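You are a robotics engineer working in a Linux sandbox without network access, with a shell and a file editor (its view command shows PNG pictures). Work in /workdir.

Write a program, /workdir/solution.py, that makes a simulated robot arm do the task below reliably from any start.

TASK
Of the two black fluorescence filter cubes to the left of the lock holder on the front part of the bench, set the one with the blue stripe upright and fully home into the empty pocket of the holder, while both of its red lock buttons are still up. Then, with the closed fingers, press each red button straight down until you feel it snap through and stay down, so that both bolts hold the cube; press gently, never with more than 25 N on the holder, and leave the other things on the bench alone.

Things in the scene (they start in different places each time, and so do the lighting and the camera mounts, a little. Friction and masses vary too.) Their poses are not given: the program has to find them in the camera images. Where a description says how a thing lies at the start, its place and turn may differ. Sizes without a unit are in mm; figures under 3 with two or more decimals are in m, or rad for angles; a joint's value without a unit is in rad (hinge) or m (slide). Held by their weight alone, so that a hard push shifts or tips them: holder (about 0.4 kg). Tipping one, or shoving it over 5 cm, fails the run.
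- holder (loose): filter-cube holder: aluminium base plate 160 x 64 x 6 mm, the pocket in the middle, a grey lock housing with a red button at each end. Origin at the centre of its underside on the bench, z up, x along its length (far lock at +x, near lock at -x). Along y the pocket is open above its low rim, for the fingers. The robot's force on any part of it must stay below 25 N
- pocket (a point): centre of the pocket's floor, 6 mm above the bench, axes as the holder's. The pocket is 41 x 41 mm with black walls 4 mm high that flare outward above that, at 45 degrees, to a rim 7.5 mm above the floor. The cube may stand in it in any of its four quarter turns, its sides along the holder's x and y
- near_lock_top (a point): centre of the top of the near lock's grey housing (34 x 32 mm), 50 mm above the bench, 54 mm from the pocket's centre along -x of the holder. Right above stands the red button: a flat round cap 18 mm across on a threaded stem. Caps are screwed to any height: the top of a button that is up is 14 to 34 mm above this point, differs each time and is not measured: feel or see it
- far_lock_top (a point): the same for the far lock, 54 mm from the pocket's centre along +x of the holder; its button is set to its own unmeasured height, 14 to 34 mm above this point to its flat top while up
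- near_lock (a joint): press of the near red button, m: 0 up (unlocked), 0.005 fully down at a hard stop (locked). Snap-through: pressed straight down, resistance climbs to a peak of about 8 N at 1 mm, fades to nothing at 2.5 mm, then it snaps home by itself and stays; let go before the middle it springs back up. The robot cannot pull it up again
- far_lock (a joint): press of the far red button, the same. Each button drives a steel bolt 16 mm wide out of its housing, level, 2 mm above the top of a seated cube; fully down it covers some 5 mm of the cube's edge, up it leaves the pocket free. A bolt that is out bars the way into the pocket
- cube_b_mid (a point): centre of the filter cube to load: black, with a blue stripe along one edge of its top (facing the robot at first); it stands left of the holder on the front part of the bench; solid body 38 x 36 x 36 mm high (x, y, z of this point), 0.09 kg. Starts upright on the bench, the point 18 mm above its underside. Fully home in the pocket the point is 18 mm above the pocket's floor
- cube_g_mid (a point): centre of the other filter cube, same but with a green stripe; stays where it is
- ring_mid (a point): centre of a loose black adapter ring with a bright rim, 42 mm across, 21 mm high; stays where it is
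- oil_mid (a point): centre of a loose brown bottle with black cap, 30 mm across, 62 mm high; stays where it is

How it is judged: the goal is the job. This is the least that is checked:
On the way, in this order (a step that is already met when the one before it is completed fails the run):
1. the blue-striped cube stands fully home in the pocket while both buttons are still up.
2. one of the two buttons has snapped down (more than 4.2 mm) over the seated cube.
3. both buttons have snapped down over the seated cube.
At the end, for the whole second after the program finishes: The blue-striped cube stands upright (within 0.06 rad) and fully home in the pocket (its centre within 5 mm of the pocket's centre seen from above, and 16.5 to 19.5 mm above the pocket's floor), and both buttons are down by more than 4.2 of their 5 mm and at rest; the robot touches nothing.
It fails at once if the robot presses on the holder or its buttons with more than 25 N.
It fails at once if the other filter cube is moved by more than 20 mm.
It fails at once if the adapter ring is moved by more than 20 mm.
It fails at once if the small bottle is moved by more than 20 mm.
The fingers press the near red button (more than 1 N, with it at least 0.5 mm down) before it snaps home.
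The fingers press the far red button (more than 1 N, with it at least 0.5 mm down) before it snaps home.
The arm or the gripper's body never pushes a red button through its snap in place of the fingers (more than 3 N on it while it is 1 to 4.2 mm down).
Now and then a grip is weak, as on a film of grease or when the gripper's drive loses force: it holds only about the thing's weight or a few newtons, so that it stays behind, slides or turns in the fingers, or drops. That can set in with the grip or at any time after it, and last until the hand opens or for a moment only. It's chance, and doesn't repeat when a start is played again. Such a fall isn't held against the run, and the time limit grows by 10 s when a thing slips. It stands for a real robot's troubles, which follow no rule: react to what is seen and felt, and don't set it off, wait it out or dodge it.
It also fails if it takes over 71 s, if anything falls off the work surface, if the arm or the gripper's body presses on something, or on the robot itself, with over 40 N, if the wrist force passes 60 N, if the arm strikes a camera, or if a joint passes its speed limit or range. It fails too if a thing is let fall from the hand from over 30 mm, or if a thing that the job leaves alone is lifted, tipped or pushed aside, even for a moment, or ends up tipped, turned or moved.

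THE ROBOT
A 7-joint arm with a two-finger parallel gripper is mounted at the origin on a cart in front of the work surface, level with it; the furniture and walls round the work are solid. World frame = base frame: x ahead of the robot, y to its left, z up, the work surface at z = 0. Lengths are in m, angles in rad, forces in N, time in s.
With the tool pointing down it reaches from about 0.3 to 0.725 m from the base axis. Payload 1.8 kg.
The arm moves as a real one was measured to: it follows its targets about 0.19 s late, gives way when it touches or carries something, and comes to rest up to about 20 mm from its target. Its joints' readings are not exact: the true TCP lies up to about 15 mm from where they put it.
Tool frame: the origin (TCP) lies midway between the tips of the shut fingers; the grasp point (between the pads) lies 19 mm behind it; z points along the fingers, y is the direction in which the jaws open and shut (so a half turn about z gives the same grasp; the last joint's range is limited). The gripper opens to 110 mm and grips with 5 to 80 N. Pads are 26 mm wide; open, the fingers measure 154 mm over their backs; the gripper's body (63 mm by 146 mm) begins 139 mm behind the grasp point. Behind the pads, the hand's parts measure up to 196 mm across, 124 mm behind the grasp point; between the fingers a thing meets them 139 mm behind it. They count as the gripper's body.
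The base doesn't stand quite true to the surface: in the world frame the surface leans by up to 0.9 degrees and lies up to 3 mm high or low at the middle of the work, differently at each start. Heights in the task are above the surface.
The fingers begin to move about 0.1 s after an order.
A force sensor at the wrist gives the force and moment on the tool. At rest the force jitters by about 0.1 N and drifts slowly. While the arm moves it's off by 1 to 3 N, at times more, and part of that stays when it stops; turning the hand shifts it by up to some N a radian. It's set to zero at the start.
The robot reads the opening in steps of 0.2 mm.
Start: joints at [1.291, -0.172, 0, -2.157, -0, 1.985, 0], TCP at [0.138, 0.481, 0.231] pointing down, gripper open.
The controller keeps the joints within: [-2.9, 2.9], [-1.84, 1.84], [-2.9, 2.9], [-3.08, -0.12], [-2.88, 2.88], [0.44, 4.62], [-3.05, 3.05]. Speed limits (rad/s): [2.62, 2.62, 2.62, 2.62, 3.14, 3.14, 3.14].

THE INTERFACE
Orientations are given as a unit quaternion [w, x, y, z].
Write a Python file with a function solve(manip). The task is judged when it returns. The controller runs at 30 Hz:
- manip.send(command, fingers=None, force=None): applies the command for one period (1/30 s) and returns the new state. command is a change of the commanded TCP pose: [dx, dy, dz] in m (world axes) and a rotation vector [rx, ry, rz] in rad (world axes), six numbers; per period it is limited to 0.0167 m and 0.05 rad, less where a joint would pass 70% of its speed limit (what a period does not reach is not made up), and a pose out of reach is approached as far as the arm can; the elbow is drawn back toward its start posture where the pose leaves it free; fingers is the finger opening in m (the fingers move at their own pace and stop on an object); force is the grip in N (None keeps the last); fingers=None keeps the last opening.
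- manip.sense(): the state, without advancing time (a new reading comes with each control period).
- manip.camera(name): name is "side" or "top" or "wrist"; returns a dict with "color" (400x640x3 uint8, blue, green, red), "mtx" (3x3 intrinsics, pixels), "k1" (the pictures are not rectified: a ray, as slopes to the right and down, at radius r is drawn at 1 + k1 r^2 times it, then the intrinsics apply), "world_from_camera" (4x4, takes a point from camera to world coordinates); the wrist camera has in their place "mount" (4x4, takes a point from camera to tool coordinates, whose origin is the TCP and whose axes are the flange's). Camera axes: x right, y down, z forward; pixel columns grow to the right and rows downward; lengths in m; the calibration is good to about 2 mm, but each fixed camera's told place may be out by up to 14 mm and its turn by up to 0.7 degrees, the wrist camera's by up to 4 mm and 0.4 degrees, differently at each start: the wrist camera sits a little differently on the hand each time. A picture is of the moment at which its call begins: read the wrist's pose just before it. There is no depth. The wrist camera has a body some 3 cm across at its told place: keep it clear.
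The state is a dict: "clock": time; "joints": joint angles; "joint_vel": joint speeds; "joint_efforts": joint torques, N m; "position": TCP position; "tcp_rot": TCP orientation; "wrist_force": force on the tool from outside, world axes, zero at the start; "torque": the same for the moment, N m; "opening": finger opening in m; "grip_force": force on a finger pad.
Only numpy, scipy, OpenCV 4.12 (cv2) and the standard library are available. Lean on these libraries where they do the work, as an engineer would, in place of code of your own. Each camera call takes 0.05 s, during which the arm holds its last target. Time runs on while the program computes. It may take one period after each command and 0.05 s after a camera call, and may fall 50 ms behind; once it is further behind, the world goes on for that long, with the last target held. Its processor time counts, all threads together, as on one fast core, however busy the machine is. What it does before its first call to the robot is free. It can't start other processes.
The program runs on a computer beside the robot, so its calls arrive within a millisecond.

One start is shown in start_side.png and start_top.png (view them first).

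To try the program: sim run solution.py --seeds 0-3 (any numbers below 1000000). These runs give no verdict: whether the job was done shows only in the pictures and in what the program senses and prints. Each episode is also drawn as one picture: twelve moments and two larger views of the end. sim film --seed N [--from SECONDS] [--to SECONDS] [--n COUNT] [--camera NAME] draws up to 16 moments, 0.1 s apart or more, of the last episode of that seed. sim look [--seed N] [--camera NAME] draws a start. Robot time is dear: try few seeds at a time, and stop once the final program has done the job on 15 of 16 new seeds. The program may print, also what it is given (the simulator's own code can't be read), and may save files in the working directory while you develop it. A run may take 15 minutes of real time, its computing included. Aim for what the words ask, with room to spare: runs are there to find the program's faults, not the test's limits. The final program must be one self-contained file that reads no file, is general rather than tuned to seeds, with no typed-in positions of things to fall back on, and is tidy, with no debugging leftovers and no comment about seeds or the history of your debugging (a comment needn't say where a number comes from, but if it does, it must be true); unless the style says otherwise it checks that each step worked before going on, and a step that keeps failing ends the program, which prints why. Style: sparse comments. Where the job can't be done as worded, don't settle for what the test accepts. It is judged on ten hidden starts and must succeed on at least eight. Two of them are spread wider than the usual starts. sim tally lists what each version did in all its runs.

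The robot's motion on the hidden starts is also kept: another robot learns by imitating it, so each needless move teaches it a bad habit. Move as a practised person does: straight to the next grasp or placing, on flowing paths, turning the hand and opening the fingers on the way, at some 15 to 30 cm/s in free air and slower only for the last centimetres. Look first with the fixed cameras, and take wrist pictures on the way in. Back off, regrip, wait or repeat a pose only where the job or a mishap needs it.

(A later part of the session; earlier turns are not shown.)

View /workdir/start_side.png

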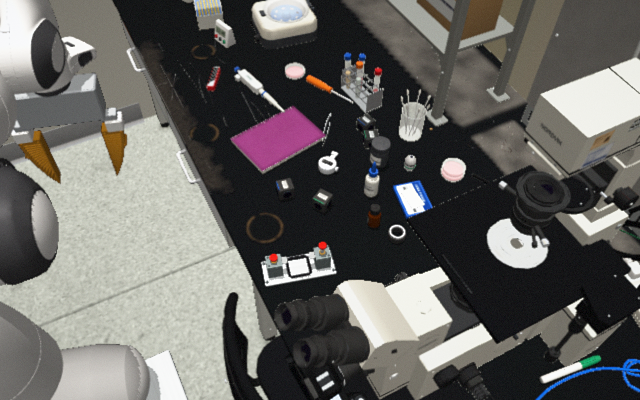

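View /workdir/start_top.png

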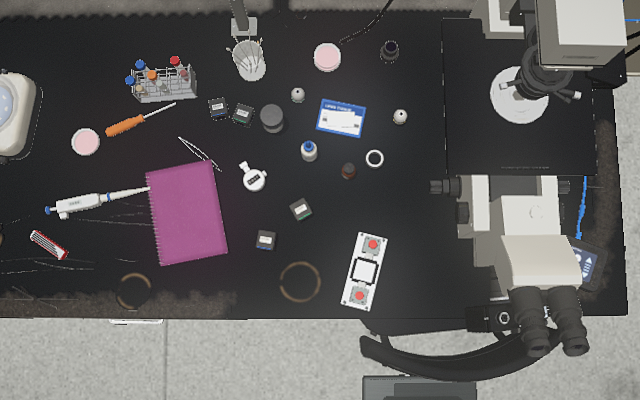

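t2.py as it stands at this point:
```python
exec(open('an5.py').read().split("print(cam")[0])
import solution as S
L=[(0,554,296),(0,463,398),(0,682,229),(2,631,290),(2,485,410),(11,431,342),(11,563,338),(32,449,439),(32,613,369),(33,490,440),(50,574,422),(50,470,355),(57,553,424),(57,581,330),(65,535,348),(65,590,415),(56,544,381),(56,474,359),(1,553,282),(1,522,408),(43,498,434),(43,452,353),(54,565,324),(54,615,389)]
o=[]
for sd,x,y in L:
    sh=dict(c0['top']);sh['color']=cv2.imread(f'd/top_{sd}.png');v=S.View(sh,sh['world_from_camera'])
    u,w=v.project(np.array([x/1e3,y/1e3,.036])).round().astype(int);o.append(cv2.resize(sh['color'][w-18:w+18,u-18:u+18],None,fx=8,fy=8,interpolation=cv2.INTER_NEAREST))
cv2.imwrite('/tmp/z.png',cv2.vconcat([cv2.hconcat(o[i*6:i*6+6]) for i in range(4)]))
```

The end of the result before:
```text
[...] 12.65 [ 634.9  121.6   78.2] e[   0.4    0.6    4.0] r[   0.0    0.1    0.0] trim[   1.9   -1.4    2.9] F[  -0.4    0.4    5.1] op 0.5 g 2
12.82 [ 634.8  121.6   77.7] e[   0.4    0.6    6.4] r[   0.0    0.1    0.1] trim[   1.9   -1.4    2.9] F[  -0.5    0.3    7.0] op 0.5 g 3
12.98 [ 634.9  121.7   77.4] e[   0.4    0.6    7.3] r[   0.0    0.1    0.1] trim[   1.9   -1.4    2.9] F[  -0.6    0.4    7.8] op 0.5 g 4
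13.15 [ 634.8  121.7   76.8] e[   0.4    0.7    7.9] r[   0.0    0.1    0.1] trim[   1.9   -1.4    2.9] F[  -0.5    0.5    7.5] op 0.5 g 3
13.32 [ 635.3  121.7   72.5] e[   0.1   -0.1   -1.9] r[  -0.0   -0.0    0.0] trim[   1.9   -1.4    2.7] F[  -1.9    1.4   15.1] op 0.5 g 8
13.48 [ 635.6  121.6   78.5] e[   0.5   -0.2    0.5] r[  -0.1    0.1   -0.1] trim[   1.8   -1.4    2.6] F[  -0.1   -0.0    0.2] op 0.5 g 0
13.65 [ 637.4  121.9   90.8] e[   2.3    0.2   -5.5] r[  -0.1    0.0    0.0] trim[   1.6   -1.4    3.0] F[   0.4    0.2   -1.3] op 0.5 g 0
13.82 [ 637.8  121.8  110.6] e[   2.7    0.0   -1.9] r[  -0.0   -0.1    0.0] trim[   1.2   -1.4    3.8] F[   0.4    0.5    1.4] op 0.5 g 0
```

```bash
cd /workdir && cat > hb.py <<'E'
import pickle,glob,os,numpy as np,solution as S
from scipy.spatial.transform import Rotation as R
np.set_printoptions(precision=1,suppress=True,linewidth=200)
def H(s):return S.pose(s['position'],R.from_quat(s['tcp_rot'],scalar_first=True))
rows=[]
for f in sorted(glob.glob('d/r*.pkl'),key=os.path.getmtime):
    try: log,pics,fits=pickle.load(open(f,'rb'))
    except Exception: continue
    rel=[k for k in range(1,len(log)) if log[k][4] and abs(log[k][4]-0.052)<1e-4 and log[k-1][4]==0]
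    if len(rel)!=1: continue
    s=log[rel[0]-1][0];t=s['clock']
    c=[(i,P) for i,k,ok,P,C in fits if k=='Cube' and ok and pics[i][1]['clock']<t][-1]
    h=[P for i,k,ok,P,C in fits if k=='Holder' and ok and pics[i][1]['clock']<t][-1]
    hl=[P for i,k,ok,P,C in fits if k=='Holder' and ok][-1]
    a=[P for i,k,ok,P,C in fits if k=='Cube' and ok and pics[i][1]['clock']>t]
    grip=np.linalg.inv(H(pics[c[0]][1]))@c[1]
    cube=H(s)@grip
    loc=(np.linalg.inv(h)@cube)[:3,3]*1e3-[0,0,36]
    aft=(np.linalg.inv(h)@a[0])[:3,3]*1e3-[0,0,36] if a else np.zeros(3)
    print(f,'t%.1f'%t,loc,'after',aft,'grip',grip[:3,3]*1e3,'hz %.1f %.1f'%(h[2,3]*1e3,hl[2,3]*1e3),'pitch %.2f'%(R.from_matrix(H(s)[:3,:3])*S.FLIP.inv()).as_euler('ZYX')[1],'F',s['wrist_force']-log[rel[0]-1][3]);rows.append(loc)
print(np.median(rows,0),np.std(rows,0))
E
python3 hb.py
```

```text
d/r68045.pkl t6.0 [ 0.9 -0.3 -1. ] after [ 0.4 -0.3 -3.4] grip [ -1.3   0.2 -19.4] hz 13.3 13.4 pitch -0.12 F [-2.3 -0.9  7.1]
d/r58995.pkl t6.4 [-0.2 -0.3 -0.8] after [-0.1  0.3 -3.5] grip [ -2.8   0.3 -19.5] hz 14.7 14.9 pitch -0.06 F [-1.9  0.6  8.5]
d/r2167.pkl t9.1 [-0.4  0.2 -1.9] after [ 0.3  0.7 -2.4] grip [  1.8  -0.2 -18. ] hz 19.6 19.9 pitch -0.38 F [-4.4 -2.5 10.7]
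d/r20759.pkl t12.8 [ 0.7  0.1 -2.2] after [ 0.   0.3 -4.2] grip [ -0.6   0.4 -20.4] hz 9.3 9.4 pitch -0.06 F [-4.6 -1.3 18.1]
d/r25330.pkl t7.5 [ 1.1 -0.2  1. ] after [ 0.3 -0.1 -1.2] grip [ -1.    0.1 -19. ] hz 7.5 8.3 pitch -0.00 F [-1.2 -0.   5.9]
d/r84085.pkl t6.5 [ 0.4  0.2 -1.4] after [-0.   0.6 -3.1] grip [ -0.6  -0.  -19.1] hz 8.0 8.0 pitch -0.06 F [-1.3 -0.7  4.6]
d/r4030.pkl t7.1 [1.4 0.  1.3] after [ 1.8  0.1 -0.8] grip [  4.1  -0.  -19.1] hz 14.2 14.2 pitch -0.38 F [-2.1 -0.1  4.9]
d/r68030.pkl t6.5 [ 0.6  0.4 -1.2] after [ 0.2  0.5 -2.1] grip [ -1.   -0.1 -18.8] hz 13.4 13.9 pitch -0.15 F [-1.5  0.   5.4]
d/r46785.pkl t6.9 [ 1.   0.3 -0.3] after [ 0.6  0.7 -1.4] grip [ -1.6   0.4 -18.2] hz 12.3 13.3 pitch -0.00 F [-0.6 -0.4  5.1]
d/r61814.pkl t10.3 [ 1.   0.4 -0.7] after [ 1.3  0.1 -0.4] grip [  0.9   0.5 -18.1] hz 12.4 13.6 pitch -0.17 F [-1.5 -0.8  4.8]
d/r47183.pkl t6.5 [ 0.9  0.3 -0.3] after [ 0.4  0.4 -2.4] grip [ -1.4   0.4 -18.9] hz 14.6 15.4 pitch -0.04 F [-1.3  0.6  6.6]
d/r41662.pkl t7.1 [ 1.2 -0.1 -0.4] after [ 1.7  0.6 -0.2] grip [  0.4   0.6 -18.8] hz 18.6 19.0 pitch -0.23 F [-2.  -0.3  6.9]
d/r24823.pkl t10.9 [ 1.4  0.2 -0.5] after [ 1.9 -0.  -0.7] grip [  2.2  -0.1 -17.5] hz 17.1 17.2 pitch -0.31 F [-2.  -0.5  4.5]
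d/r49117.pkl t10.5 [ 1.1 -0.7 -2.7] after [-2.1 -0.5 -3.4] grip [ -1.3   0.  -18.8] hz 11.8 12.2 pitch 0.03 F [-1.3 -0.8  4.6]
d/r44587.pkl t11.6 [ 0.1 -1.3 -2.7] after [ 0.1 -1.3 -2.6] grip [ -0.8   0.3 -18.4] hz 17.6 17.8 pitch -0.09 F [-1.7 -0.7  4.5]
d/r84212.pkl t10.4 [ 1.6  0.5 -5.3] after [ 0.8  0.6 -3.7] grip [ -2.    0.3 -16.9] hz 13.8 13.9 pitch -0.00 F [-0.3  0.1  3.8]
d/r39374.pkl t12.5 [ 0.4  0.1 -0.5] after [ 0.9  0.4 -0. ] grip [  2.8   0.3 -17.7] hz 11.3 12.3 pitch -0.32 F [-1.9 -2.   5.5]
d/r48607.pkl t13.1 [ 1.5 -0.1 -0.2] after [ 0.8  0.1 -2.4] grip [  0.3   0.5 -18.5] hz 10.9 12.1 pitch -0.15 F [-2.  -0.4  5. ]
d/r72860.pkl t7.3 [0.6 0.4 2.5] after [0.7 0.7 0.4] grip [  1.7   0.1 -17.7] hz 17.8 17.9 pitch -0.36 F [-2.  -0.7  4.5]
d/r10681.pkl t7.4 [0.7 0.9 0.8] after [1.5 0.6 0.6] grip [  4.5   0.5 -17.9] hz 10.3 11.6 pitch -0.46 F [-0.6 -1.   4.8]
d/r93111.pkl t6.6 [1.1 0.6 1.1] after [1.1 0.8 0.2] grip [  4.1  -0.4 -18.2] hz 12.7 13.8 pitch -0.31 F [-2.  -0.2  6.3]
d/r73358.pkl t8.8 [ 0.8 -0.2  2.8] after [ 0.5 -0.1  1.2] grip [ -0.8   0.1 -19.4] hz 13.7 13.9 pitch -0.06 F [-1.7 -0.2 10.1]
d/r12507.pkl t7.4 [1.1 0.2 2.6] after [0.8 0.3 1.2] grip [  1.2   0.3 -19.9] hz 15.6 16.5 pitch -0.22 F [-1.9 -0.5  5.2]
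[ 0.9  0.2 -0.5] [0.5 0.5 1.8]
```

```bash
cd /workdir && sim run solution.py --seeds 212-219
```

```text
seed 212: ran (14.71 s, 0.06 s of it while the program computed)
  peaks (forces smoothed over 0.04 s; joint_speed as a share of its limit): {'wrist_N': 12.2, 'joint_speed': 0.3}
  printed:
    The cube is seated and both buttons have snapped down.
seed 213: ran (14.2 s, 0.05 s of it while the program computed)
  peaks (forces smoothed over 0.04 s; joint_speed as a share of its limit): {'wrist_N': 12.48, 'joint_speed': 0.39}
  printed:
    The cube is seated and both buttons have snapped down.
seed 214: ran (14.37 s)
  peaks (forces smoothed over 0.04 s; joint_speed as a share of its limit): {'wrist_N': 12.32, 'joint_speed': 0.28}
  printed:
    The cube is seated and both buttons have snapped down.
seed 215: ran (14.05 s, 0.05 s of it while the program computed)
  peaks (forces smoothed over 0.04 s; joint_speed as a share of its limit): {'wrist_N': 12.75, 'joint_speed': 0.42}
  printed:
    The cube is seated and both buttons have snapped down.
seed 216: ran (14.13 s)
  peaks (forces smoothed over 0.04 s; joint_speed as a share of its limit): {'wrist_N': 12.74, 'joint_speed': 0.32}
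  printed:
    The cube is seated and both buttons have snapped down.
seed 217: ran (15.32 s)
  peaks (forces smoothed over 0.04 s; joint_speed as a share of its limit): {'wrist_N': 12.14, 'joint_speed': 0.42}
  printed:
    The cube is seated and both buttons have snapped down.
seed 218: ran (15.22 s, 0.05 s of it while the program computed)
  peaks (forces smoothed over 0.04 s; joint_speed as a share of its limit): {'wrist_N': 12.71, 'joint_speed': 0.37}
  printed:
    The cube is seated and both buttons have snapped down.
seed 219: ran (15.25 s)
  peaks (forces smoothed over 0.04 s; joint_speed as a share of its limit): {'wrist_N': 12.73, 'joint_speed': 0.57}
  printed:
    The cube is seated and both buttons have snapped down.
seed 212 drawn, picture: /workdir/pics/film_66_212.png
seed 213 drawn, picture: /workdir/pics/film_66_213.png
seed 214 drawn, picture: /workdir/pics/film_66_214.png
seed 215 drawn, picture: /workdir/pics/film_66_215.png
seed 216 drawn, picture: /workdir/pics/film_66_216.png
seed 217 drawn, picture: /workdir/pics/film_66_217.png
seed 218 drawn, picture: /workdir/pics/film_66_218.png
seed 219 drawn, picture: /workdir/pics/film_66_219.png
8 run
```

```bash
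cd /workdir && python3 - <<'E'
import cv2,glob,numpy as np
o=[];d=[]
for s in range(204,220):
    im=cv2.imread('pics/film_%d_%d.png'%(57 if s<212 else 66,s))
    top=im[675:,600:]
    c=cv2.resize(top[130:330,240:440],(400,400),interpolation=cv2.INTER_CUBIC)
    c=((c/255)**.7*255).astype('uint8');cv2.putText(c,str(s),(5,22),0,.8,(0,255,255),2);o.append(c)
    a,b=im[70:170,100:230],im[520:620,1000:1130]
    c=cv2.resize(np.vstack([a,b]),(260,400),interpolation=cv2.INTER_CUBIC);c=((c/255)**.6*255).astype('uint8');cv2.putText(c,str(s),(5,22),0,.8,(0,255,255),2);d.append(c)
cv2.imwrite('/tmp/z.png',cv2.vconcat([cv2.hconcat(o[i:i+4]) for i in range(0,16,4)]))
cv2.imwrite('/tmp/y.png',cv2.vconcat([cv2.hconcat(d[i:i+8]) for i in range(0,16,8)]))
E
sim tally | tail -30
```

View /tmp/z.png

```text
versions 1-4: 4 runs
version 5, dev.py: 4 runs, on seeds 5,9,38,62; peak wrist force 13 N, highest fall 0 mm, largest shift of a thing to be left alone 0 mm
version 6, dev.py: 6 runs, on seeds 1,5,11,18,38,64; peak wrist force 13 N, highest fall 0 mm, largest shift of a thing to be left alone 0 mm
version 7, dev.py: 8 runs, on seeds 100-107; peak wrist force 14 N, highest fall 0 mm, largest shift of a thing to be left alone 0 mm
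version 8, devi.py: 6 runs, on seeds 110-115; peak wrist force 14 N, highest fall 50 mm, largest shift of a thing to be left alone 0 mm
version 9, devi.py: 4 runs, on seeds 112,114,116-117; peak wrist force 18 N, highest fall 43 mm, largest shift of a thing to be left alone 0 mm
version 10, devi.py: 4 runs, on seeds 112,116,118-119; peak wrist force 13 N, highest fall 50 mm, largest shift of a thing to be left alone 0 mm
version 11, devi.py: 4 runs, on seeds 112,116,120-121; peak wrist force 13 N, highest fall 42 mm, largest shift of a thing to be left alone 0 mm
version 12, solution.py: 4 runs, on seeds 200-203; peak wrist force 21 N, highest fall 0 mm, largest shift of a thing to be left alone 0 mm
version 13, dev.py: 1 runs, on seeds 203; peak wrist force 21 N, highest fall 0 mm, largest shift of a thing to be left alone 0 mm
version 14, dev.py: 4 runs, on seeds 5,9,11,203; peak wrist force 13 N, highest fall 0 mm, largest shift of a thing to be left alone 0 mm
version 15, solution.py as it stands: 16 runs, on seeds 204-219; peak wrist force 13 N, highest fall 0 mm, largest shift of a thing to be left alone 0 mm
version 16, dev.py: 1 runs, on seeds 209; peak wrist force 13 N, highest fall 0 mm, largest shift of a thing to be left alone 0 mm
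```

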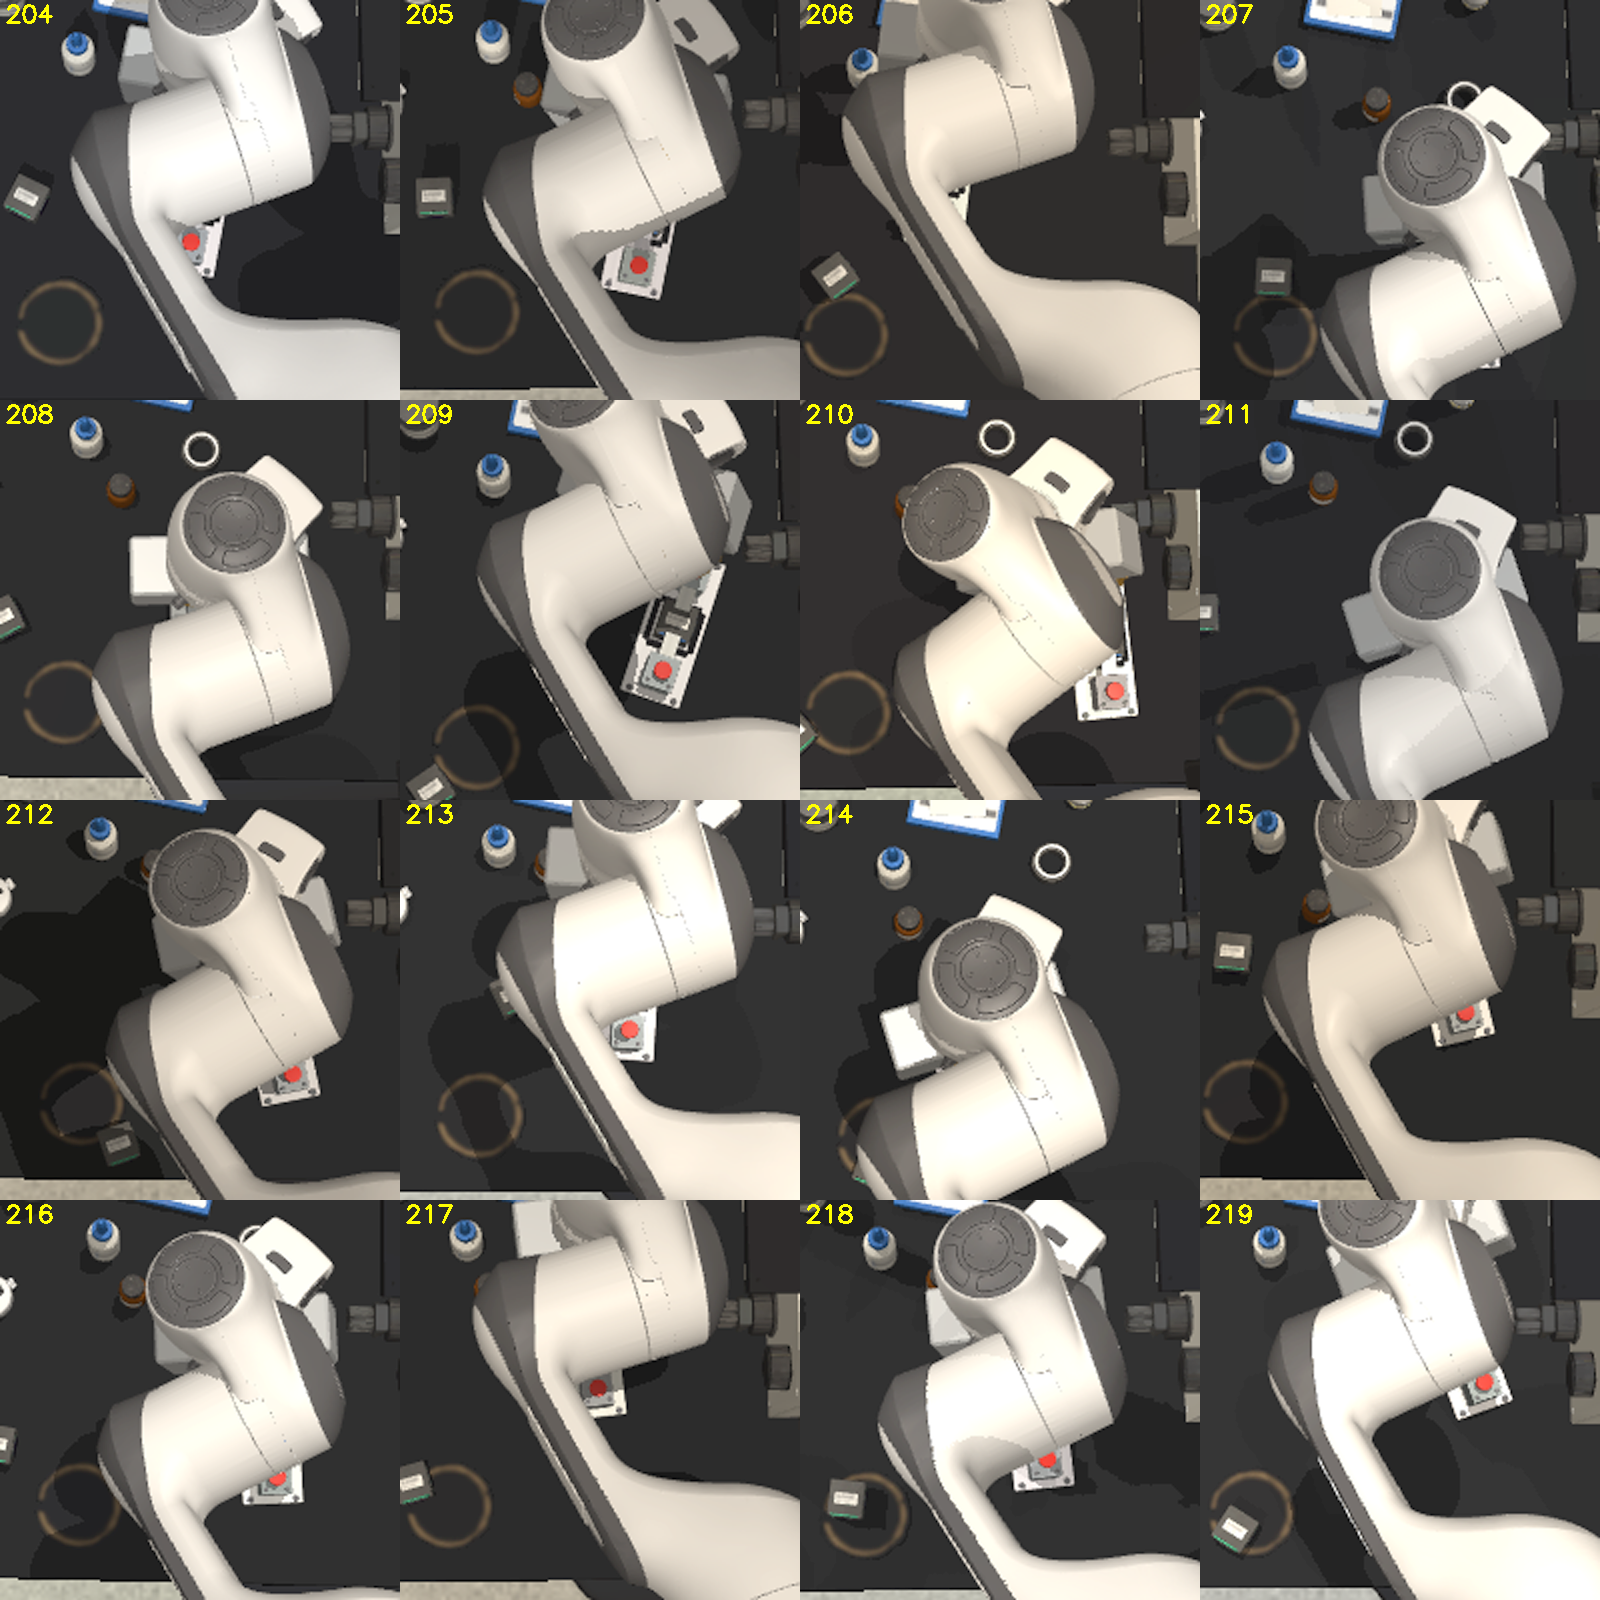

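```bash
cd /workdir && for s in $(seq 204 219); do sim film --seed $s --from 13.6 --n 2 --camera side; done > /tmp/f.txt 2>&1; cat /tmp/f.txt | head -3; python3 - <<'E'
import cv2,numpy as np,re
o=[]
for p in re.findall(r'/\S+png',open('/tmp/f.txt').read()):
    im=cv2.imread(p);im=im[:,-600:]
    hsv=cv2.cvtColor(im,cv2.COLOR_BGR2HSV);m=((hsv[...,0]<5)|(hsv[...,0]>175))&(hsv[...,1]>170)&(hsv[...,2]>70)
    m[:215]=0;m[340:]=0;m[:,:240]=0;m[:,420:]=0
    r,c=np.nonzero(m);y,x=(int((r.min()+r.max())/2)+8,int((c.min()+c.max())/2)) if len(r) else (285,330)
    c=cv2.resize(im[y-40:y+40,x-50:x+50],(450,360),interpolation=cv2.INTER_CUBIC);c=((c/255)**.65*255).astype('uint8');cv2.putText(c,p[-7:-4],(5,22),0,.8,(0,255,255),2);o.append(c)
o+=[o[0]*0]*(-len(o)%4)
cv2.imwrite('/tmp/z.png',cv2.vconcat([cv2.hconcat(o[i:i+4]) for i in range(0,len(o),4)]))
E
```

View /tmp/z.png

```text
picture: /workdir/pics/part_2_204.png
picture: /workdir/pics/part_3_205.png
picture: /workdir/pics/part_4_206.png
```

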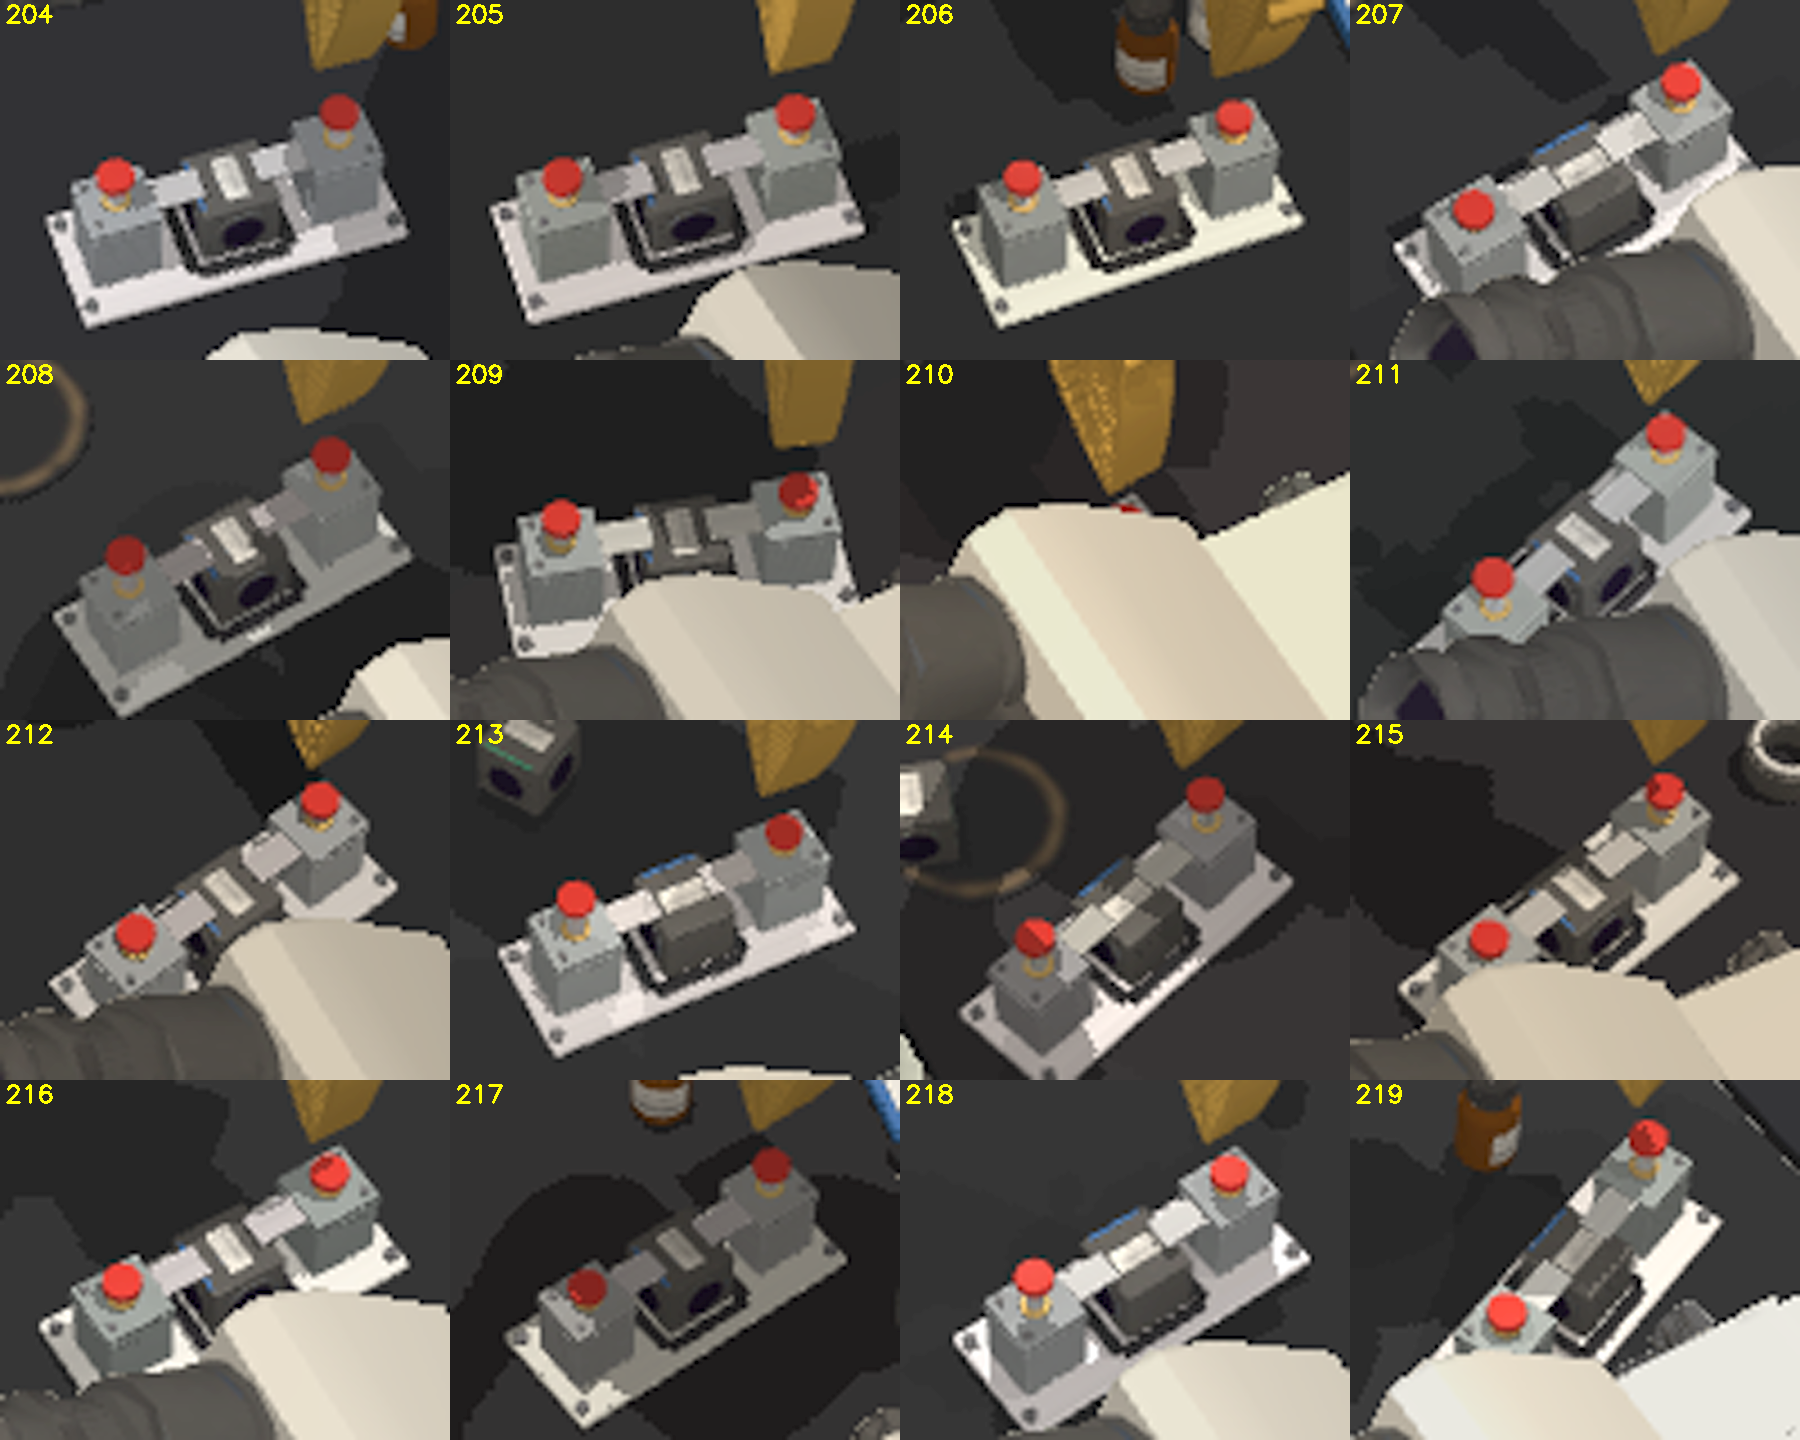

